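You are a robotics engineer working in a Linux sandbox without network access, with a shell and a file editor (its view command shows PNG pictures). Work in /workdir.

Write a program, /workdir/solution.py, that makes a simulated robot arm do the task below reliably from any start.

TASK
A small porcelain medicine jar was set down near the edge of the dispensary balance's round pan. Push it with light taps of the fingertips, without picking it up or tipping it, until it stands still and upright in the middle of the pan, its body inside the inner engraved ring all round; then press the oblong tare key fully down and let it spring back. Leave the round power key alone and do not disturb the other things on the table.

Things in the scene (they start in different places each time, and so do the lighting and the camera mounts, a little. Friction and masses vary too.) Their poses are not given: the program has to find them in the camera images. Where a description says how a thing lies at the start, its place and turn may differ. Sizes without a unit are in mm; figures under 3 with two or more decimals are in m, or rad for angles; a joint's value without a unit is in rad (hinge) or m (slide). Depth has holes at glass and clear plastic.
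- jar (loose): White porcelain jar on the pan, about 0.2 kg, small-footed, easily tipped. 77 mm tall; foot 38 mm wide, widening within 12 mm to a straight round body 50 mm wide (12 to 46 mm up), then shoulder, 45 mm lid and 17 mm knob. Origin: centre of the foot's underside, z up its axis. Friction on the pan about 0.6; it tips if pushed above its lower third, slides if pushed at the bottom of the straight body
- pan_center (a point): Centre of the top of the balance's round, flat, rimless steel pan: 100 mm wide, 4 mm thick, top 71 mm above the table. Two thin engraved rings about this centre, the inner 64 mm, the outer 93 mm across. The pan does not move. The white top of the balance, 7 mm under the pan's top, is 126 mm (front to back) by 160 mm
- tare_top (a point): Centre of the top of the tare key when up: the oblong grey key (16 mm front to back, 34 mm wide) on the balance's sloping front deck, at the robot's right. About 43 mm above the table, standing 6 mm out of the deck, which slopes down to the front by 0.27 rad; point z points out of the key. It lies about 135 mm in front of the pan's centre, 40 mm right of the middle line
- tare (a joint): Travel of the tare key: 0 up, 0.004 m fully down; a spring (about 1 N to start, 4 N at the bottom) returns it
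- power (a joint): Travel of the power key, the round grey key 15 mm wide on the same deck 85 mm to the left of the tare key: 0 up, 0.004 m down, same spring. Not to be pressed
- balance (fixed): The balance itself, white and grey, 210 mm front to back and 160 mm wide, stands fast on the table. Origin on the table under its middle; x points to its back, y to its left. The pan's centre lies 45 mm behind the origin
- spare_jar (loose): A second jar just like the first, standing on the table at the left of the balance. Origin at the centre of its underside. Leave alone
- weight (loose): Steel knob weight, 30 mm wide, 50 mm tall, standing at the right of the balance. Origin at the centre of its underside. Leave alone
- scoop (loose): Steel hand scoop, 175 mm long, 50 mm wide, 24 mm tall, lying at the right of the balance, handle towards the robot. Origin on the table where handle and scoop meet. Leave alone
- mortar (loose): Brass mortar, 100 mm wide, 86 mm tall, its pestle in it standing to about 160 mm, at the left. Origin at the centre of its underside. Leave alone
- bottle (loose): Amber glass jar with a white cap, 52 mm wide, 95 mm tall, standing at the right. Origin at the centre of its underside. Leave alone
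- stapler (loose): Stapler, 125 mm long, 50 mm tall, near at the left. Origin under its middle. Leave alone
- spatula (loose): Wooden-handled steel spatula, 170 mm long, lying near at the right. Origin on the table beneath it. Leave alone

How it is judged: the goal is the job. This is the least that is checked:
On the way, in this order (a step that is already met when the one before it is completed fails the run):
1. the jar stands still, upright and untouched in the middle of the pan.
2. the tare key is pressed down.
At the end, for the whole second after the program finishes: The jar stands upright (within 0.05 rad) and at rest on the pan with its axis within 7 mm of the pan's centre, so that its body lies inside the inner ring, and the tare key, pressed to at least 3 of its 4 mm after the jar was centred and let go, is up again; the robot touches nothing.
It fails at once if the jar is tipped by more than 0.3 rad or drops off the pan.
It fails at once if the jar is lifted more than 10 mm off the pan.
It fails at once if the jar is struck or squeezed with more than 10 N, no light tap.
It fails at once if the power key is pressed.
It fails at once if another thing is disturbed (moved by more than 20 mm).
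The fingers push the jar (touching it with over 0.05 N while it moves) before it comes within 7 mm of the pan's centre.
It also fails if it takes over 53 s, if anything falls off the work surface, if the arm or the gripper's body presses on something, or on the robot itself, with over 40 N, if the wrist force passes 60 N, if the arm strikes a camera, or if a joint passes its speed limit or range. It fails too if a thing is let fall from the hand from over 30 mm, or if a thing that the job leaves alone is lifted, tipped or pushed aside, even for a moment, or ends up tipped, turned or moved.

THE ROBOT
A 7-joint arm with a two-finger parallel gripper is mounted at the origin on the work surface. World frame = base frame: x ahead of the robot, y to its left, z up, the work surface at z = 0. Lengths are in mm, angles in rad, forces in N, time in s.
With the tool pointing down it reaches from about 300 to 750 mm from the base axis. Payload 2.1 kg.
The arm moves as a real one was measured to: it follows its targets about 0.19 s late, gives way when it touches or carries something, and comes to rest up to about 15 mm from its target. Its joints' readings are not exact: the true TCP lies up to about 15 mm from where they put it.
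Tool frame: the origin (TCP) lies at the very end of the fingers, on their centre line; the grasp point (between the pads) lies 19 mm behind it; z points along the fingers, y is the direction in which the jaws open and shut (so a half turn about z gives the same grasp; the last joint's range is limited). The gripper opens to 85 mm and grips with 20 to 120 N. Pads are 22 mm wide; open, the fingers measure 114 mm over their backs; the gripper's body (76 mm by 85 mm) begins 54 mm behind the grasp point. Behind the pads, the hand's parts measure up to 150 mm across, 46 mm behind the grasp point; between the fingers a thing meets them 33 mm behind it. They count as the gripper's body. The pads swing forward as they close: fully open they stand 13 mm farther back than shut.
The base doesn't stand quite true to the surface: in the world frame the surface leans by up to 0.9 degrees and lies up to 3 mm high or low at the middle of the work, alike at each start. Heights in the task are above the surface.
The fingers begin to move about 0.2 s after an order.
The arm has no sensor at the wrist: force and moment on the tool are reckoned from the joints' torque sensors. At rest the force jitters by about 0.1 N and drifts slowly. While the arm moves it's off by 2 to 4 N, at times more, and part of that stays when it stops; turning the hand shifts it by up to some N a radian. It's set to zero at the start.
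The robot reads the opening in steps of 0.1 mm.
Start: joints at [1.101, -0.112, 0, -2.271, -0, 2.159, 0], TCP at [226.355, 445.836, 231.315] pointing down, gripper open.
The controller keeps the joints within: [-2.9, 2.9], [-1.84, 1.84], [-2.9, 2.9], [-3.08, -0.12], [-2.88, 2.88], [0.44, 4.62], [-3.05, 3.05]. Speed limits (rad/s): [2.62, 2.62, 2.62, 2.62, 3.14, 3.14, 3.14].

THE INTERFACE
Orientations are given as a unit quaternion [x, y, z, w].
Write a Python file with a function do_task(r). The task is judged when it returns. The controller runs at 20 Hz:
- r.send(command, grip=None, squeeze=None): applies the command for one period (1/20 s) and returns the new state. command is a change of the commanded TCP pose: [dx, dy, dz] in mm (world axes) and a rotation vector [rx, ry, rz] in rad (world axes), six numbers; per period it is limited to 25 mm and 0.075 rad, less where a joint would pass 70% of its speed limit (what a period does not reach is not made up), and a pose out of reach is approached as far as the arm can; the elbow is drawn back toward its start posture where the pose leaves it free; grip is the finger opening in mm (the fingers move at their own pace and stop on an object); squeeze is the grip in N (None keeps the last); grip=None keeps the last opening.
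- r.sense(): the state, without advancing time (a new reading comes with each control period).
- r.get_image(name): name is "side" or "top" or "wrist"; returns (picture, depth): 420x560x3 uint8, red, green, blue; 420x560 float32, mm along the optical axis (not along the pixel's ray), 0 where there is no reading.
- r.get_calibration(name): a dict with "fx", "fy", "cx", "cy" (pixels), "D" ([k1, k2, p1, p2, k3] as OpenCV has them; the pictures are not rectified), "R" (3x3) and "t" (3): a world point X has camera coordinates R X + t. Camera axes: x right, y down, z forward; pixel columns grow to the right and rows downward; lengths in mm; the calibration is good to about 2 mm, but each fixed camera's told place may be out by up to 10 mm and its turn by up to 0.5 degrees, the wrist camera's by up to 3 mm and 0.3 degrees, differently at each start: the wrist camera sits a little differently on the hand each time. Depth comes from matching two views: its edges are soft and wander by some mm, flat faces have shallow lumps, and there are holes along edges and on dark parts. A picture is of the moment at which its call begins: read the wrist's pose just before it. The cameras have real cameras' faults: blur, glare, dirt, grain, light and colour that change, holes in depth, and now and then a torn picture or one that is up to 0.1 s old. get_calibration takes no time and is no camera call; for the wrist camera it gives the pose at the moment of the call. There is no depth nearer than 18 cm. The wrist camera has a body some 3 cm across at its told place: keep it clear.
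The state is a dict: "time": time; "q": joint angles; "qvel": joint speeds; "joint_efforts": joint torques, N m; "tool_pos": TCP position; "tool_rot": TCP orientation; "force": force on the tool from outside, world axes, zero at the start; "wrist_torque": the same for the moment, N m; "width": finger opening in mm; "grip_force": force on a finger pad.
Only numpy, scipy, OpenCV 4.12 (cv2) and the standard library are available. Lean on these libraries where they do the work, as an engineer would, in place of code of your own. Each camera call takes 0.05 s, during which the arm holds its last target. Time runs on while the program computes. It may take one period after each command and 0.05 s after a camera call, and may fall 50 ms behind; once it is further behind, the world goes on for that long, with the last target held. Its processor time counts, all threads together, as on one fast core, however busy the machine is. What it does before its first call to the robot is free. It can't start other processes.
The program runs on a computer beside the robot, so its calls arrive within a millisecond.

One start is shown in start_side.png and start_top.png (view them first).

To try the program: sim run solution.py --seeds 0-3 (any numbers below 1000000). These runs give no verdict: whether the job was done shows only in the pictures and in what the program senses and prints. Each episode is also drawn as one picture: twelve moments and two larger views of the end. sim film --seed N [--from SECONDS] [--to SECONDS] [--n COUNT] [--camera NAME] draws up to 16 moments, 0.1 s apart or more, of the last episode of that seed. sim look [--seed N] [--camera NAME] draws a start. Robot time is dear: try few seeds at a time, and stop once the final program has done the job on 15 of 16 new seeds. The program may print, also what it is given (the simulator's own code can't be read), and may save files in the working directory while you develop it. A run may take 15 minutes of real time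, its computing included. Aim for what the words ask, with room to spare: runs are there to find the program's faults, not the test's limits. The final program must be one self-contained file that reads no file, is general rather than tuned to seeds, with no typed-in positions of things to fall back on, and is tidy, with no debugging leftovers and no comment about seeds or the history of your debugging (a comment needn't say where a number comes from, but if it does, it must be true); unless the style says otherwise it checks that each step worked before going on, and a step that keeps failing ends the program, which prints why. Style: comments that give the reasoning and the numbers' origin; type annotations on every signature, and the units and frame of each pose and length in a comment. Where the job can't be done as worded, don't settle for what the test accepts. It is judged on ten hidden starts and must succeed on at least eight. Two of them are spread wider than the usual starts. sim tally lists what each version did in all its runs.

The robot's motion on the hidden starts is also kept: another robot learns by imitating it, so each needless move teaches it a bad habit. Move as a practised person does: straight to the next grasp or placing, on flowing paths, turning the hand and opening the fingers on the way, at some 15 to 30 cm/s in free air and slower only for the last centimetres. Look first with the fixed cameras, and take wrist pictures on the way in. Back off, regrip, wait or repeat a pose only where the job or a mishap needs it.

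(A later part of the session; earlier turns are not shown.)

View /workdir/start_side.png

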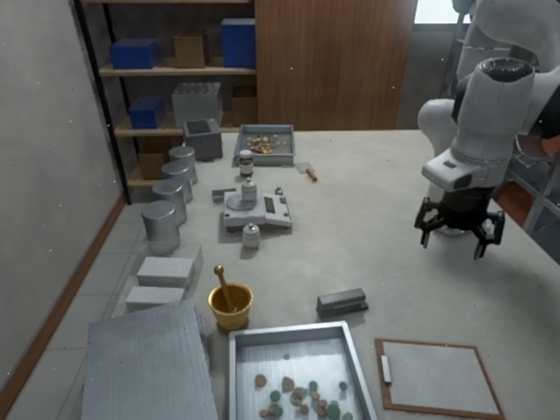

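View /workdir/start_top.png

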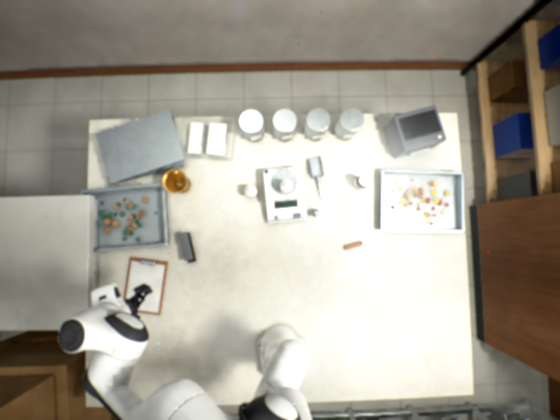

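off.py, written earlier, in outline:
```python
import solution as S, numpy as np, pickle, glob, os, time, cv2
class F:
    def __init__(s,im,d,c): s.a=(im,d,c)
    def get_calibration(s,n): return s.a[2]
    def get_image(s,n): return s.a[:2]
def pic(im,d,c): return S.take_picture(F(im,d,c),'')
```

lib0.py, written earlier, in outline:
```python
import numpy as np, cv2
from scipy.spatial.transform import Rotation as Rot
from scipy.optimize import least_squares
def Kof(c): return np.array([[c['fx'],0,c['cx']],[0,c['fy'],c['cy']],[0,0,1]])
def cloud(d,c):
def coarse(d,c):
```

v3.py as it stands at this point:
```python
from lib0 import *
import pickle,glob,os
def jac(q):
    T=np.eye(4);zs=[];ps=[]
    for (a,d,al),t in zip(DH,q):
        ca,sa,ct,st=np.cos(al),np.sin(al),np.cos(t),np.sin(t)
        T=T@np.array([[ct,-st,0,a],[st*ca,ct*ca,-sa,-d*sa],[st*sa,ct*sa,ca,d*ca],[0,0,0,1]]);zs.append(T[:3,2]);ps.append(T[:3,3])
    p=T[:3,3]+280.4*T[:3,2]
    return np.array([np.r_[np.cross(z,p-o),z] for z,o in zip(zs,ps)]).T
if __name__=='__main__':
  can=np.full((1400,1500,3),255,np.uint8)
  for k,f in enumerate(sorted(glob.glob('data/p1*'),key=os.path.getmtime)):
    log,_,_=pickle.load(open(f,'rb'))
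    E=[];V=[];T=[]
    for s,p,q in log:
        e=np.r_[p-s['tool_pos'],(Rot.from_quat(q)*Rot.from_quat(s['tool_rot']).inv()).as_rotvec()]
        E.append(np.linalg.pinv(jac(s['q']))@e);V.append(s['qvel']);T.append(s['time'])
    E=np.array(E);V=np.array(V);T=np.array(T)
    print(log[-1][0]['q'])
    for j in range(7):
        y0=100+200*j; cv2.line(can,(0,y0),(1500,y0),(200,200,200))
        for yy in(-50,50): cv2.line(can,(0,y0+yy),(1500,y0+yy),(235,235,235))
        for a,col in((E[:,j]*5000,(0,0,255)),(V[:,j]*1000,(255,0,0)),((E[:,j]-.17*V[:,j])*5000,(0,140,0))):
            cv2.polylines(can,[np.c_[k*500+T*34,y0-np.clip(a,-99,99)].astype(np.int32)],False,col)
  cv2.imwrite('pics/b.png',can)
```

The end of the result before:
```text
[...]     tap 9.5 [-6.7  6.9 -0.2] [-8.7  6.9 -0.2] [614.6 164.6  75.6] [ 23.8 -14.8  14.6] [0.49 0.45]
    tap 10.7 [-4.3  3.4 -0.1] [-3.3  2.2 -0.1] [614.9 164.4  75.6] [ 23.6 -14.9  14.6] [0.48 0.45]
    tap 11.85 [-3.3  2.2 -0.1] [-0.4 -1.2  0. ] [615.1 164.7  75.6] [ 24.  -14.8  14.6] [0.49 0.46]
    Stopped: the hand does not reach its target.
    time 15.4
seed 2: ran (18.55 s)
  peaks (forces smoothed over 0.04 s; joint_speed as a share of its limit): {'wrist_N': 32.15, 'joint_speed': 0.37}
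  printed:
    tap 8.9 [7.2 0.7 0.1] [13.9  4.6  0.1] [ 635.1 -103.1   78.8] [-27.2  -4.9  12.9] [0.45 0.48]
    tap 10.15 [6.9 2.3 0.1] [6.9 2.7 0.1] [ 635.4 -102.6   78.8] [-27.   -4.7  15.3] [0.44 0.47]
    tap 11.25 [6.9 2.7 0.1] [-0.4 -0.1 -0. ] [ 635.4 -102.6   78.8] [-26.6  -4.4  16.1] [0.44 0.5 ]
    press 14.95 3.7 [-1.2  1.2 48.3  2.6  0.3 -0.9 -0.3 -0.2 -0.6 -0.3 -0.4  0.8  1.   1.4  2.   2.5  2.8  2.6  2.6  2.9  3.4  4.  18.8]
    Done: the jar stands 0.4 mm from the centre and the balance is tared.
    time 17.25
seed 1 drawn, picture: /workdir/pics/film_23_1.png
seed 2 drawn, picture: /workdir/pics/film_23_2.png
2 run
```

```bash
cd /workdir; cat > plot.py <<'E'
from off import *
import sys
from scipy.spatial.transform import Rotation as Rot
fs=sorted(glob.glob('data/run*'))[-int(sys.argv[1]):]
H=640;can=np.full((H*len(fs),1800,3),255,np.uint8)
for k,f in enumerate(fs):
    log,pics,scs=pickle.load(open(f,'rb')); sc=scs[0][1]
    T=np.array([l[0]['time'] for l in log]);P=np.array([l[0]['tool_pos'] for l in log]);Fo=np.array([l[0]['force'] for l in log])
    ref=np.array([l[2][0] for l in log]);due=np.array([l[2][1] for l in log])
    u=S.unit(sc['pan']-sc['jar']);B=np.array([u,np.cross(sc['up'],u),sc['up']])
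    def pl(y0,A,g,lim=80):
        for yy in(-50,0,50):cv2.line(can,(0,k*H+y0+yy),(1800,k*H+y0+yy),(200,200,200))
        for a,c in zip(A.T,((0,0,255),(0,160,0),(255,0,0))): cv2.polylines(can,[np.c_[T*90,k*H+y0-np.clip(a*g,-lim,lim)].astype(np.int32)],False,c)
    pl(140,(P-sc['pan'])@B.T+[45,0,-15],5,140); pl(370,(P-due)@B.T,10); pl(540,Fo@B.T,10)
    for p in pics: x=int(p[4]['time']*90); cv2.line(can,(x,k*H),(x,k*H+H),(0,200,200))
    for t in range(20): cv2.putText(can,str(t),(t*90,k*H+H-5),0,.4,(0,0,0))
    cv2.line(can,(0,k*H),(1800,k*H),(0,0,0))
    if len(sys.argv)>2:
        for l in log:
            s=l[0]
            if float(sys.argv[2])<s['time']<float(sys.argv[3]): print('%.2f'%s['time'],l[2][0][:3],s['tool_pos'],s['tool_pos']-l[2][1],s['force'],'%.1f'%(57.3*(Rot.from_quat(s['tool_rot'])*S.orientation(l[2][0]).inv()).magnitude()),s['q'])
cv2.imwrite('pics/b.png',can)
E
python3 plot.py 2 12.9 15.5
```

View /workdir/pics/b.png

```text
12.95 [575.89 109.69 180.56] [648.68 128.94 196.65] [41.68  8.94 18.53] [-3.52  1.95 -2.88] 5.5 [ 0.07  0.44  0.07 -1.62  0.15  2.    0.72]
13.00 [565.5  106.29 180.58] [648.54 127.48 208.75] [51.84 10.92 29.33] [-3.24 -0.45 -1.77] 4.8 [ 0.07  0.39  0.07 -1.68  0.15  2.06  0.72]
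13.05 [555.23 102.93 180.15] [648.37 125.82 223.12] [62.06 12.7  42.92] [-3.8   2.76 -1.25] 4.1 [ 0.07  0.33  0.07 -1.73  0.15  2.11  0.72]
13.10 [545.15  99.64 179.15] [647.92 123.91 238.65] [72.03 14.22 58.09] [-4.78  2.73 -1.31] 3.7 [ 0.07  0.27  0.07 -1.79  0.15  2.16  0.72]
13.15 [535.37  96.44 177.51] [647.21 121.62 253.65] [81.71 15.33 73.07] [-4.75  1.4   1.2 ] 4.1 [ 0.07  0.22  0.07 -1.85  0.15  2.22  0.71]
13.20 [525.99  93.37 175.14] [646.27 118.78 266.1 ] [91.04 15.85 85.95] [-6.21  2.65  2.41] 5.3 [ 0.07  0.16  0.07 -1.91  0.15  2.29  0.7 ]
13.25 [517.16  90.48 171.95] [644.65 115.29 273.72] [99.5  15.66 94.57] [-2.81  4.62  3.35] 6.8 [ 0.07  0.12  0.07 -1.98  0.15  2.37  0.69]
13.30 [509.06  87.83 167.9 ] [641.64 111.23 274.59] [106.27  14.79  97.08] [-3.67  3.93  3.79] 8.2 [ 0.07  0.08  0.07 -2.05  0.15  2.45  0.68]
13.35 [501.91  85.49 162.98] [636.56 106.94 267.91] [110.58  13.57  92.77] [-2.93  2.58  5.02] 9.4 [ 0.07  0.05  0.07 -2.12  0.16  2.54  0.67]
13.40 [495.88  83.52 157.32] [628.66 102.8  253.7 ] [111.5   12.32  81.75] [-3.14  0.58  3.9 ] 10.4 [ 0.07  0.03  0.07 -2.2   0.17  2.64  0.65]
13.45 [491.11  81.96 151.16] [617.35  99.16 232.97] [108.28  11.33  65.08] [-2.51  2.94  3.93] 11.0 [ 0.08  0.02  0.07 -2.29  0.21  2.73  0.61]
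13.50 [487.56  80.8  144.83] [601.47  96.63 207.29] [99.56 11.14 44.31] [-1.9   2.52  1.59] 11.2 [ 0.08  0.02  0.07 -2.37  0.26  2.82  0.56]
13.55 [485.09  79.99 138.66] [578.97  93.8  178.5 ] [83.08 10.28 21.18] [-1.43  3.35 -2.77] 10.5 [ 0.1   0.02  0.07 -2.46  0.32  2.9   0.51]
13.60 [483.49  79.47 132.93] [549.84  89.38 148.87] [58.74  7.42 -2.29] [-2.6   2.68 -2.32] 8.4 [ 0.11  0.01  0.07 -2.54  0.35  2.95  0.49]
13.65 [482.52  79.15 127.82] [514.35  83.54 120.35] [ 26.8    2.74 -24.48] [-1.64  3.71 -2.75] 5.3 [ 0.11  0.    0.08 -2.62  0.35  2.97  0.49]
13.70 [481.99  78.98 123.47] [477.59  76.3   96.84] [ -7.5   -3.69 -41.83] [-8.46  2.25 -8.23] 2.7 [ 0.1  -0.01  0.09 -2.7   0.34  2.97  0.49]
13.75 [481.74  78.9  119.98] [450.66  69.2   83.82] [-32.82 -10.27 -49.12] [-10.07   2.25  -7.44] 2.6 [ 0.08 -0.03  0.1  -2.75  0.32  2.96  0.5 ]
13.80 [481.64  78.86 117.4 ] [437.81  64.45  81.76] [-44.71 -14.7  -46.06] [-8.47  0.64 -7.92] 3.4 [ 0.06 -0.06  0.11 -2.78  0.29  2.93  0.52]
13.85 [481.62  78.86 115.82] [437.85  62.42  88.58] [-44.14 -16.56 -34.89] [-8.86  2.54 -6.19] 3.7 [ 0.04 -0.08  0.12 -2.77  0.26  2.9   0.55]
13.90 [481.62  78.86 115.28] [446.99  62.64 101.52] [-34.75 -16.26 -18.46] [-9.59  2.04 -5.31] 3.6 [ 0.03 -0.1   0.12 -2.74  0.23  2.86  0.57]
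13.95 [481.62  78.86 115.28] [462.04  64.83 118.14] [-19.61 -14.03   0.73] [-7.73  1.2  -2.66] 3.1 [ 0.02 -0.11  0.13 -2.7   0.2   2.81  0.59]
14.00 [481.62  78.86 115.28] [480.47  68.71 136.21] [ -1.15 -10.15  20.39] [-5.19  0.73 -0.98] 2.6 [ 0.01 -0.11  0.13 -2.64  0.17  2.76  0.62]
14.05 [481.62  78.86 115.28] [499.92  73.92 153.29] [18.3  -4.94 38.01] [-3.12  1.4   3.57] 1.9 [ 0.01 -0.1   0.14 -2.58  0.15  2.72  0.65]
14.10 [481.62  78.86 115.28] [516.99  79.65 164.87] [35.37  0.79 49.6 ] [-2.02  2.78  4.43] 1.3 [ 0.01 -0.08  0.14 -2.53  0.13  2.7   0.67]
14.15 [481.62  78.86 115.28] [526.65  84.42 166.27] [45.03  5.56 51.  ] [-0.82  3.09  5.71] 1.2 [ 0.01 -0.06  0.15 -2.5   0.12  2.7   0.69]
14.20 [481.62  78.86 115.28] [527.71  87.15 157.07] [46.09  8.29 41.79] [-0.21  4.25  4.54] 1.3 [ 0.01 -0.03  0.15 -2.5   0.12  2.72  0.69]
14.25 [481.62  78.86 115.28] [522.95  87.42 140.43] [41.33  8.56 25.15] [-1.23  2.59  3.94] 1.6 [ 0.01 -0.01  0.15 -2.51  0.12  2.76  0.69]
14.30 [481.62  78.86 115.28] [513.16  85.64 119.38] [31.54  6.78  4.1 ] [-2.5   2.1  -0.59] 2.0 [ 0.01  0.02  0.16 -2.55  0.12  2.81  0.69]
14.35 [481.62  78.86 115.28] [498.67  82.87  97.09] [ 17.05   4.02 -18.19] [-2.63  2.34 -1.47] 2.5 [ 0.01  0.04  0.16 -2.59  0.13  2.87  0.69]
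14.40 [481.62  78.86 115.28] [481.14  79.36  77.87] [ -0.48   0.51 -37.41] [-7.16  2.21 -5.08] 3.4 [ 0.01  0.06  0.16 -2.64  0.15  2.91  0.67]
14.45 [481.62  78.86 115.28] [465.9   75.54  66.41] [-15.72  -3.31 -48.87] [-9.32  2.18 -7.47] 4.3 [ 0.01  0.06  0.16 -2.67  0.16  2.93  0.65]
14.50 [481.62  78.86 115.28] [459.65  73.05  65.08] [-21.97  -5.8  -50.2 ] [-9.53  2.09 -7.12] 4.8 [ 0.    0.05  0.16 -2.68  0.16  2.93  0.65]
14.55 [481.62  78.86 115.28] [462.24  72.44  72.88] [-19.38  -6.42 -42.4 ] [-8.32  2.07 -6.44] 4.7 [-0.    0.03  0.16 -2.68  0.16  2.9   0.65]
14.60 [481.62  78.86 115.28] [470.51  73.58  87.63] [-11.11  -5.28 -27.65] [-6.11  2.47 -5.55] 4.4 [-0.    0.01  0.16 -2.66  0.16  2.86  0.65]
14.65 [481.62  78.86 115.28] [482.75  76.24 107.56] [ 1.13 -2.62 -7.72] [-5.98  1.87 -2.59] 4.0 [-0.   -0.02  0.16 -2.62  0.16  2.8   0.65]
14.70 [481.62  78.86 115.28] [496.4   79.74 129.89] [14.78  0.88 14.62] [-2.67  1.77 -0.12] 3.5 [-0.01 -0.04  0.16 -2.57  0.15  2.75  0.66]
14.75 [481.62  78.86 115.28] [507.78  82.76 149.89] [26.16  3.91 34.61] [-1.36  2.69  2.4 ] 2.8 [-0.01 -0.06  0.16 -2.54  0.15  2.71  0.67]
14.80 [481.62  78.86 115.28] [513.91  84.05 162.43] [32.29  5.19 47.15] [-1.25  2.73  4.74] 2.2 [-0.01 -0.08  0.16 -2.52  0.15  2.69  0.67]
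14.85 [481.62  78.86 115.28] [512.79  83.51 164.33] [31.17  4.65 49.05] [-1.93  3.91  4.56] 2.0 [-0.01 -0.09  0.16 -2.53  0.15  2.69  0.67]
14.90 [481.62  78.86 115.28] [506.38  81.65 156.55] [24.76  2.79 41.28] [-2.74  4.34  3.73] 2.0 [-0.   -0.09  0.16 -2.55  0.15  2.71  0.67]
14.95 [481.62  78.86 115.28] [496.57  78.95 141.71] [14.95  0.1  26.43] [-3.37  2.35  3.1 ] 1.9 [-0.   -0.08  0.16 -2.59  0.15  2.76  0.67]
15.00 [481.62  78.86 115.28] [485.    76.37 122.33] [ 3.38 -2.48  7.05] [-3.78 -0.26 -0.02] 2.0 [-0.   -0.06  0.16 -2.64  0.15  2.82  0.66]
15.05 [481.62  78.86 115.28] [473.33  74.17 102.19] [ -8.29  -4.69 -13.09] [-8.03  2.44 -3.14] 2.3 [ 0.   -0.03  0.16 -2.67  0.15  2.87  0.66]
15.10 [481.62  78.86 115.28] [464.49  72.98  86.  ] [-17.13  -5.87 -29.28] [-9.02 -1.24 -2.67] 3.0 [ 0.01 -0.01  0.16 -2.69  0.15  2.91  0.66]
15.15 [481.62  78.86 115.28] [461.06  73.18  77.  ] [-20.56  -5.68 -38.28] [-9.05 -0.27 -4.19] 3.7 [ 0.01  0.02  0.15 -2.69  0.15  2.92  0.66]
15.20 [481.62  78.86 115.28] [464.96  74.49  76.81] [-16.66  -4.36 -38.47] [-8.04  0.61 -5.63] 3.9 [ 0.02  0.03  0.15 -2.68  0.15  2.91  0.66]
15.25 [481.62  78.86 115.28] [474.18  76.79  84.23] [ -7.44  -2.06 -31.05] [-7.02  1.6  -6.83] 3.8 [ 0.02  0.03  0.14 -2.65  0.15  2.89  0.66]
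15.30 [481.62  78.86 115.28] [486.78  79.75  97.41] [  5.16   0.89 -17.87] [-5.93  2.33 -4.4 ] 3.7 [ 0.02  0.02  0.14 -2.61  0.14  2.84  0.67]
15.35 [481.62  78.86 115.28] [499.85  82.44 114.05] [18.23  3.58 -1.23] [-1.9   1.67 -1.02] 3.4 [ 0.03  0.01  0.13 -2.57  0.14  2.79  0.67]
15.40 [481.62  78.86 115.28] [509.93  84.07 130.48] [28.31  5.21 15.2 ] [-1.54  3.57  0.59] 3.0 [ 0.03 -0.01  0.13 -2.54  0.14  2.75  0.67]
12.95 [ 476.1  -102.22  115.97] [ 474.44 -101.49  115.37] [-1.67  0.73 -0.61] [-1.62 -0.83  0.69] 1.1 [-0.26 -0.06  0.05 -2.68 -0.04  2.89  2.79]
13.00 [ 476.1  -102.22  115.97] [ 474.28 -101.44  114.92] [-1.82  0.79 -1.06] [-1.72 -0.79  0.6 ] 1.2 [-0.26 -0.06  0.05 -2.68 -0.04  2.89  2.79]
13.05 [ 476.1  -102.22  115.97] [ 474.24 -101.42  114.83] [-1.86  0.8  -1.15] [-1.69 -0.45  0.67] 1.2 [-0.26 -0.06  0.05 -2.68 -0.04  2.89  2.79]
13.15 [ 476.32 -102.05  115.13] [ 474.37 -101.46  114.94] [-1.73  0.76 -1.04] [-1.85 -0.62  0.75] 1.2 [-0.26 -0.06  0.05 -2.68 -0.04  2.89  2.79]
13.20 [ 476.95 -101.58  112.75] [ 474.55 -101.5   115.08] [-1.55  0.72 -0.89] [-2.2  -0.57  0.55] 1.2 [-0.26 -0.06  0.05 -2.68 -0.04  2.89  2.79]
13.25 [ 477.92 -100.91  109.1 ] [ 474.74 -101.53  115.24] [-1.36  0.69 -0.74] [-2.19 -0.52  0.96] 1.2 [-0.26 -0.06  0.05 -2.68 -0.04  2.89  2.79]
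13.30 [ 479.17 -100.17  104.41] [ 474.9  -101.56  115.31] [-1.42  0.49  0.18] [-2.28 -0.53  0.91] 1.3 [-0.26 -0.06  0.05 -2.68 -0.04  2.89  2.79]
13.35 [480.65 -99.46  98.93] [ 475.31 -101.53  115.13] [-1.64  0.04  2.38] [-2.19 -0.89  0.79] 1.3 [-0.26 -0.06  0.05 -2.68 -0.05  2.89  2.79]
13.40 [482.29 -98.86  92.93] [ 476.01 -101.42  114.31] [-1.91 -0.51  5.22] [-2.63 -1.38  1.59] 1.2 [-0.26 -0.06  0.05 -2.68 -0.05  2.9   2.8 ]
13.45 [484.02 -98.44  86.66] [ 476.96 -101.13  112.46] [-2.21 -0.96  8.05] [-3.27 -1.31  1.77] 1.1 [-0.26 -0.05  0.05 -2.68 -0.07  2.91  2.81]
13.50 [485.77 -98.23  80.38] [ 478.1  -100.53  109.21] [-2.55 -1.07 10.28] [-2.96 -0.52  2.45] 0.9 [-0.26 -0.04  0.05 -2.68 -0.08  2.92  2.83]
13.55 [487.46 -98.2   74.37] [479.35 -99.62 104.31] [-2.93 -0.76 11.38] [-3.    0.44  2.15] 0.8 [-0.26 -0.02  0.05 -2.68 -0.11  2.94  2.85]
13.60 [489.02 -98.33  68.87] [480.6  -98.88  97.76] [-3.42 -0.43 11.1 ] [-1.33  1.29  1.09] 0.7 [-0.26 -0.    0.05 -2.68 -0.14  2.96  2.88]
13.65 [490.38 -98.55  64.15] [481.83 -98.46  89.75] [-3.94 -0.23  9.36] [0.78 2.46 0.55] 0.6 [-0.26  0.03  0.04 -2.68 -0.18  2.99  2.91]
13.70 [491.44 -98.8   60.47] [483.11 -98.32  80.73] [-4.35 -0.13  6.37] [-0.23  0.73 -0.13] 0.5 [-0.25  0.06  0.02 -2.67 -0.2   3.01  2.93]
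13.75 [492.13 -98.99  58.08] [484.5  -98.41  71.31] [-4.52 -0.08  2.44] [-0.74  1.23 -1.14] 0.5 [-0.23  0.09  0.   -2.66 -0.22  3.04  2.95]
13.80 [492.38 -99.07  57.22] [486.1  -98.63  62.22] [-4.28 -0.08 -1.94] [-0.1   0.67 -1.45] 0.6 [-0.21  0.12 -0.02 -2.65 -0.23  3.06  2.96]
13.85 [492.59 -99.13  56.51] [487.99 -98.87  54.24] [-3.45 -0.08 -6.24] [ 0.12 -0.58 -1.15] 0.8 [-0.2   0.15 -0.03 -2.64 -0.23  3.07  2.96]
13.90 [492.8  -99.2   55.79] [490.1  -99.07  48.05] [ -2.04  -0.08 -10.03] [-1.8   0.51  0.65] 1.0 [-0.19  0.17 -0.04 -2.63 -0.23  3.08  2.96]
13.95 [493.01 -99.26  55.07] [491.54 -99.46  44.26] [ -0.84  -0.39 -12.97] [-29.43   6.38  41.4 ] 1.3 [-0.19  0.19 -0.04 -2.62 -0.23  3.08  2.96]
14.00 [493.22 -99.33  54.35] [491.12 -99.41  45.71] [ -1.47  -0.28 -10.8 ] [-6.91  1.94  0.54] 1.4 [-0.19  0.18 -0.04 -2.62 -0.23  3.08  2.96]
14.05 [493.42 -99.39  53.64] [493.07 -99.62  48.4 ] [ 0.27 -0.42 -7.38] [-3.53  1.79 -0.89] 1.1 [-0.19  0.18 -0.04 -2.62 -0.23  3.08  2.96]
14.10 [493.63 -99.46  52.92] [ 495.84 -100.07   51.02] [ 2.83 -0.81 -4.05] [-1.39  1.15 -1.47] 0.7 [-0.19  0.18 -0.04 -2.62 -0.23  3.08  2.96]
14.15 [493.84 -99.52  52.2 ] [ 498.99 -100.64   53.4 ] [ 5.77 -1.32 -0.96] [-0.09  1.34 -0.42] 0.4 [-0.19  0.18 -0.04 -2.61 -0.23  3.08  2.96]
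14.20 [494.05 -99.59  51.48] [ 501.4  -101.19   55.  ] [ 7.97 -1.8   1.37] [ 0.29  0.81 -0.16] 0.3 [-0.19  0.18 -0.04 -2.61 -0.23  3.08  2.96]
14.25 [494.26 -99.65  50.77] [ 502.18 -101.31   55.51] [ 8.55 -1.85  2.6 ] [ 0.39  1.38 -0.66] 0.3 [-0.19  0.18 -0.04 -2.61 -0.23  3.08  2.96]
14.30 [494.47 -99.72  50.05] [ 501.78 -101.29   55.12] [ 7.93 -1.77  2.92] [ 0.16  2.05 -0.43] 0.3 [-0.19  0.18 -0.04 -2.61 -0.23  3.08  2.96]
14.35 [494.68 -99.78  49.33] [ 500.42 -101.3    53.98] [ 6.37 -1.71  2.5 ] [ 0.34  1.3  -0.4 ] 0.4 [-0.18  0.18 -0.05 -2.61 -0.23  3.08  2.96]
14.40 [494.89 -99.85  48.61] [ 498.17 -101.17   52.11] [ 3.91 -1.51  1.35] [0.61 1.33 0.92] 0.6 [-0.17  0.18 -0.05 -2.61 -0.23  3.08  2.96]
14.45 [495.09 -99.91  47.9 ] [ 496.16 -100.86   50.2 ] [ 1.69 -1.14  0.16] [0.65 1.08 1.17] 0.8 [-0.16  0.18 -0.06 -2.62 -0.23  3.08  2.96]
14.50 [495.3  -99.97  47.18] [ 495.5  -100.54   49.14] [ 0.83 -0.76 -0.2 ] [1.01 0.21 1.75] 0.7 [-0.16  0.18 -0.07 -2.62 -0.23  3.08  2.96]
14.55 [ 495.51 -100.04   46.46] [ 495.6  -100.54   48.66] [ 0.71 -0.69  0.05] [0.69 0.79 2.25] 0.7 [-0.15  0.18 -0.08 -2.62 -0.23  3.09  2.96]
14.60 [ 495.72 -100.1    45.74] [ 495.65 -100.5    48.44] [ 0.56 -0.59  0.54] [0.65 0.73 2.76] 0.7 [-0.15  0.18 -0.08 -2.62 -0.23  3.09  2.96]
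14.65 [ 495.93 -100.17   45.03] [ 495.67 -100.52   48.43] [ 0.37 -0.54  1.25] [0.35 0.92 2.91] 0.7 [-0.15  0.18 -0.08 -2.62 -0.23  3.09  2.96]
14.70 [ 496.14 -100.23   44.31] [ 495.68 -100.53   48.41] [ 0.17 -0.49  1.95] [0.42 1.1  2.74] 0.7 [-0.15  0.18 -0.08 -2.62 -0.23  3.09  2.96]
14.75 [ 496.35 -100.3    43.59] [ 495.69 -100.52   48.29] [-0.03 -0.42  2.55] [0.52 1.05 2.78] 0.7 [-0.14  0.19 -0.08 -2.62 -0.23  3.09  2.96]
14.80 [ 496.55 -100.36   42.87] [ 495.75 -100.53   47.98] [-0.18 -0.36  2.95] [-0.21  1.04  2.92] 0.7 [-0.14  0.19 -0.08 -2.62 -0.23  3.09  2.96]
14.85 [ 496.76 -100.43   42.16] [ 495.88 -100.55   47.44] [-0.26 -0.32  3.13] [-0.18  0.81  3.45] 0.7 [-0.14  0.19 -0.09 -2.62 -0.23  3.09  2.96]
14.90 [ 496.97 -100.49   41.44] [ 496.06 -100.58   46.71] [-0.29 -0.28  3.12] [-0.17  0.8   4.05] 0.7 [-0.14  0.19 -0.09 -2.62 -0.23  3.1   2.96]
14.95 [ 497.18 -100.56   40.72] [ 496.28 -100.65   46.28] [-0.28 -0.29  3.41] [-9.15  3.64 16.69] 0.6 [-0.13  0.19 -0.09 -2.62 -0.23  3.1   2.96]
15.00 [ 496.9  -100.47   41.68] [ 496.27 -100.6    46.31] [-0.5  -0.18  4.15] [-8.68  3.23 15.19] 0.7 [-0.13  0.19 -0.09 -2.62 -0.23  3.1   2.96]
15.05 [ 496.12 -100.25   44.36] [ 496.25 -100.6    46.31] [-0.72 -0.11  4.87] [-8.55  3.03 14.92] 0.7 [-0.13  0.19 -0.1  -2.62 -0.23  3.1   2.96]
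15.10 [494.92 -99.94  48.52] [ 496.26 -100.6    46.33] [-0.92 -0.04  5.6 ] [-8.78  2.98 14.56] 0.7 [-0.13  0.19 -0.1  -2.62 -0.23  3.1   2.96]
15.15 [493.38 -99.62  53.89] [ 496.27 -100.58   46.34] [-0.64 -0.11  4.66] [-8.8   2.8  14.45] 0.7 [-0.13  0.19 -0.1  -2.62 -0.23  3.1   2.96]
15.20 [491.57 -99.35  60.2 ] [ 496.27 -100.57   46.35] [ 0.14 -0.32  1.98] [-8.68  2.69 14.03] 0.7 [-0.12  0.19 -0.1  -2.62 -0.23  3.1   2.96]
15.25 [489.58 -99.19  67.18] [ 496.29 -100.56   46.47] [ 1.37 -0.62 -2.05] [-6.92  2.23 10.81] 0.8 [-0.12  0.19 -0.1  -2.62 -0.23  3.1   2.96]
15.30 [487.5  -99.18  74.58] [ 496.3  -100.56   46.73] [ 2.92 -0.94 -7.16] [-3.42  1.83  4.08] 0.7 [-0.12  0.19 -0.1  -2.62 -0.23  3.1   2.96]
15.35 [485.39 -99.34  82.1 ] [ 496.24 -100.64   47.15] [  4.67  -1.29 -13.04] [-2.4   2.84  2.01] 0.7 [-0.12  0.19 -0.1  -2.62 -0.23  3.1   2.96]
15.40 [483.33 -99.67  89.5 ] [ 495.9  -100.52   48.63] [  6.32  -1.33 -18.56] [-0.91  1.81  1.2 ] 0.6 [-0.12  0.19 -0.1  -2.62 -0.22  3.1   2.96]
15.45 [ 481.4  -100.13   96.49] [ 495.13 -100.36   52.02] [  7.64  -1.18 -22.55] [-0.69  1.58 -1.29] 0.5 [-0.12  0.17 -0.1  -2.62 -0.22  3.08  2.96]
```

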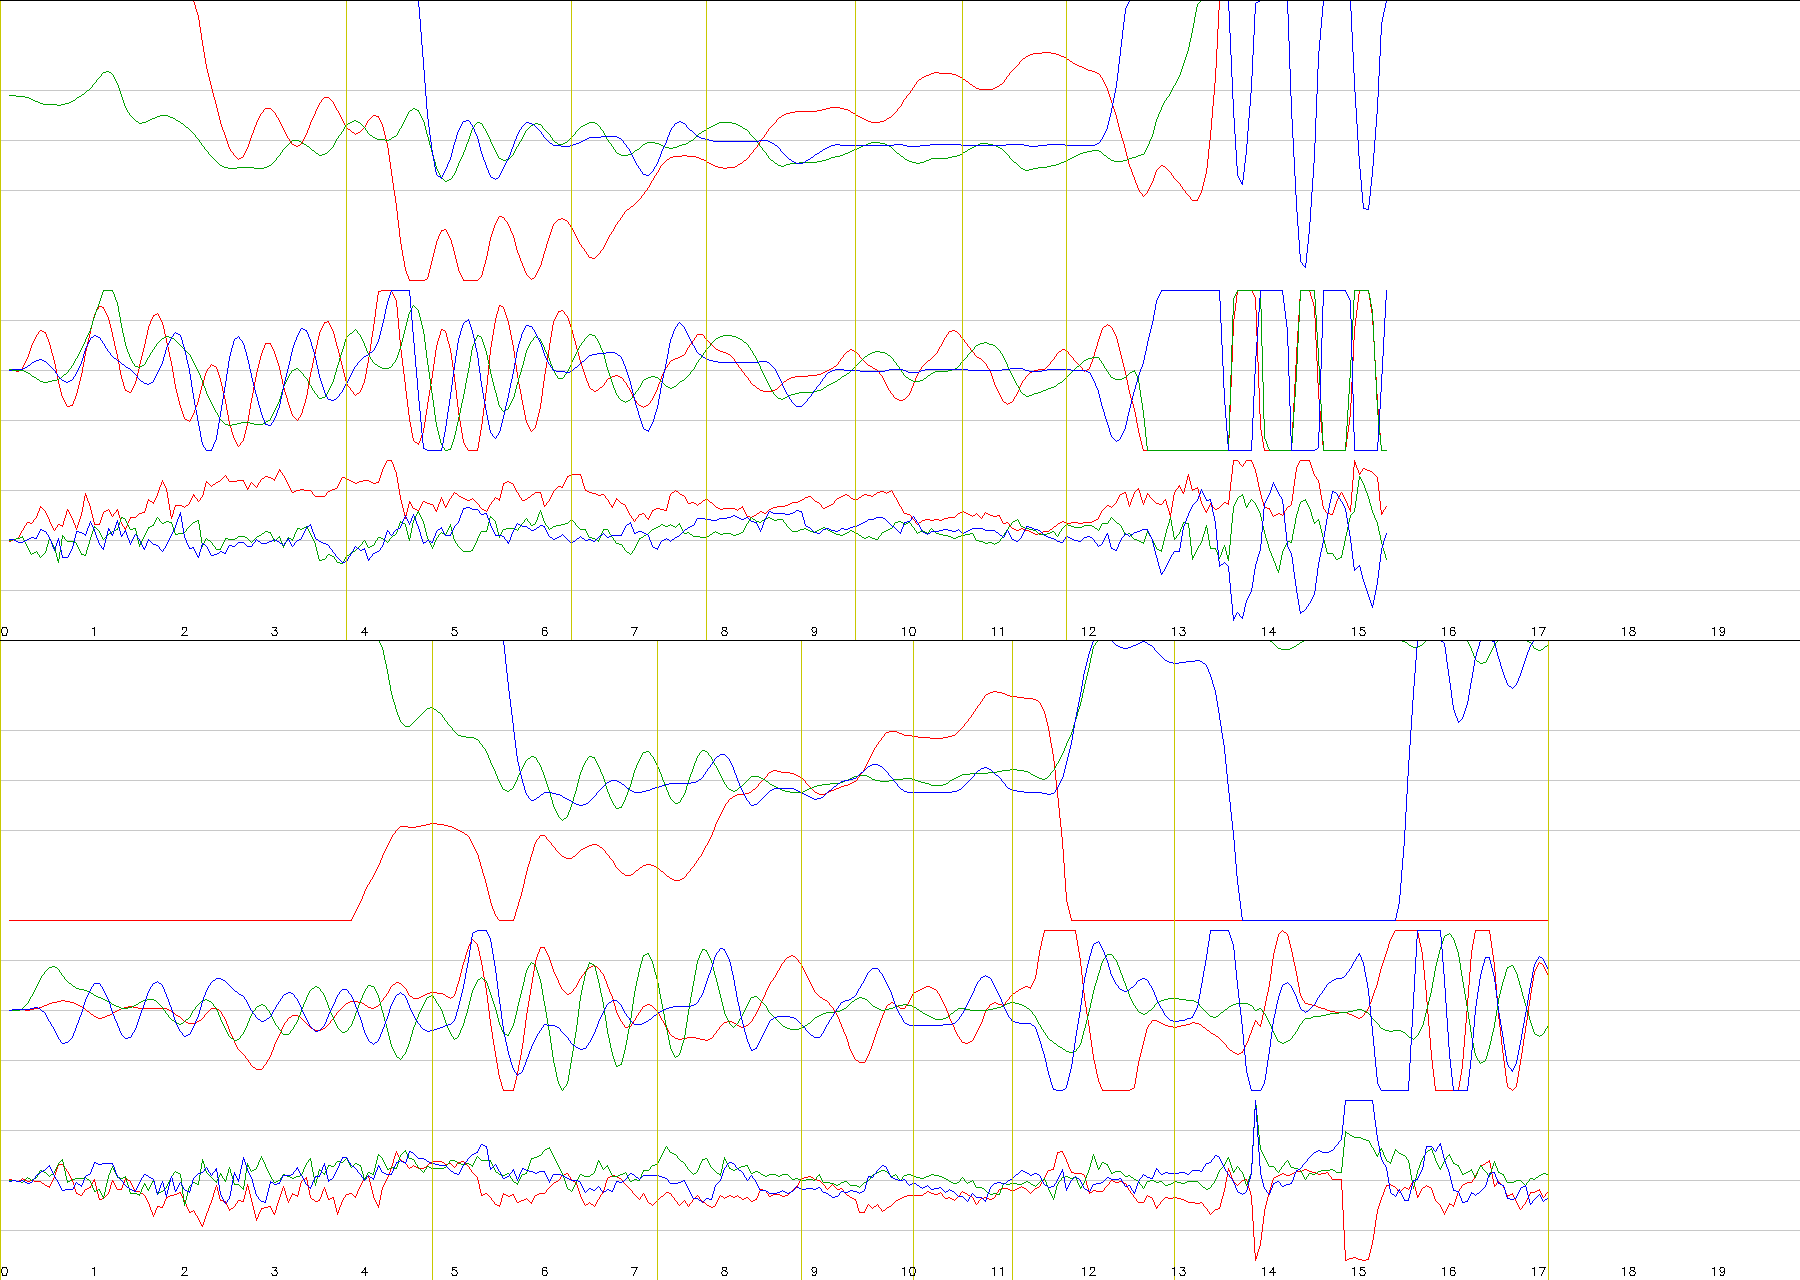

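```bash
cd /workdir; cat > ident.py <<'E'
from lib0 import *
from v3 import jac
import pickle,glob,os
np.set_printoptions(precision=4,suppress=True,linewidth=160)
runs=[]
for f in sorted(glob.glob('data/p1*')):
    log,_,_=pickle.load(open(f,'rb')); runs.append([(s,p,Rot.from_quat(q)) for s,p,q in log])
for f in sorted(glob.glob('data/run*'))[:2]:
    log,pics,_=pickle.load(open(f,'rb')); s0=pics[0][4]; p=s0['tool_pos'].copy();R=Rot.from_quat(s0['tool_rot']);L=[]
    for s,c,_ in log:
        p=p+c[:3];R=Rot.from_rotvec(c[3:])*R;L.append((s,p,R))
    runs.append(L)
def ik(q,p,R):
    q=q.copy()
    for i in range(4):
        T=fk(q);e=np.r_[p-T[:3,3]-280.4*T[:3,2],(R*Rot.from_matrix(T[:3,:3]).inv()).as_rotvec()]
        q+=np.linalg.pinv(jac(q))@e
    return q
D=[]
for L in runs:
    T=np.array([l[0]['time'] for l in L]);Q=np.array([l[0]['q'] for l in L]);V=np.array([l[0]['qvel'] for l in L])
    C=np.array([ik(l[0]['q'],l[1],l[2]) for l in L]); D.append((T,Q,V,C))
pickle.dump(D,open('data/ident.pkl','wb'))
for j in range(7):
  for d in (0,1,2):
    X=[];Y=[]
    for T,Q,V,C in (D[0],D[1],D[2],D[4]):
        A=np.gradient(V[:,j],T)
        for k in range(3,len(T)-2):
            if abs(V[k,j])>.02 and abs(T[k+1]-T[k-3]-.2)<.01: X.append([A[k],V[k,j],np.sign(V[k,j]),1]);Y.append(C[k-d,j]-Q[k,j])
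    X=np.array(X);Y=np.array(Y);r=least_squares(lambda p:X@p-Y,np.zeros(4),loss='soft_l1',f_scale=.002)
    print(j+1,d,r.x,np.median(abs(r.fun)),len(Y))
E
python3 ident.py
```

```text
1 0 [ 0.0169  0.1757 -0.0013  0.007 ] 0.004449643520886925 535
1 1 [ 0.0114  0.127  -0.0008  0.0074] 0.00452899845914565 535
1 2 [ 0.0091  0.0769 -0.0006  0.0073] 0.004582600779956931 535
2 0 [ 0.0285  0.2564  0.0159 -0.0063] 0.007081532063024865 491
2 1 [ 0.0191  0.2103  0.0166 -0.0069] 0.006125675134318642 491
2 2 [ 0.0095  0.1705  0.0154 -0.0074] 0.0053144472480606275 491
3 0 [ 0.0036  0.2042 -0.0044 -0.0066] 0.003991726511458793 525
3 1 [ 0.0002  0.1546 -0.0047 -0.0063] 0.003911896302313772 525
3 2 [-0.0016  0.105  -0.0049 -0.0059] 0.00402800419813612 525
4 0 [0.0244 0.275  0.0126 0.0003] 0.008524200719095376 458
4 1 [ 0.016   0.2241  0.0133 -0.0002] 0.007453596206669591 458
4 2 [ 0.0073  0.1759  0.0133 -0.0003] 0.006126402423104272 458
5 0 [0.0117 0.2384 0.0149 0.004 ] 0.005607747204193599 322
5 1 [0.0033 0.1953 0.0148 0.004 ] 0.005667616470435729 322
5 2 [-0.0032  0.144   0.015   0.004 ] 0.005437167248360828 322
6 0 [ 0.0192  0.1596  0.0265 -0.0031] 0.005748781076735293 417
6 1 [ 0.0111  0.1343  0.0237 -0.0022] 0.005868666127541208 417
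6 2 [ 0.004   0.098   0.022  -0.0018] 0.005501771260947523 417
7 0 [0.0151 0.2009 0.0166 0.002 ] 0.005526340270714178 424
7 1 [0.0077 0.1508 0.0172 0.0016] 0.005249128778575932 424
7 2 [0.0018 0.1006 0.0171 0.0016] 0.0052714656578795455 424
```

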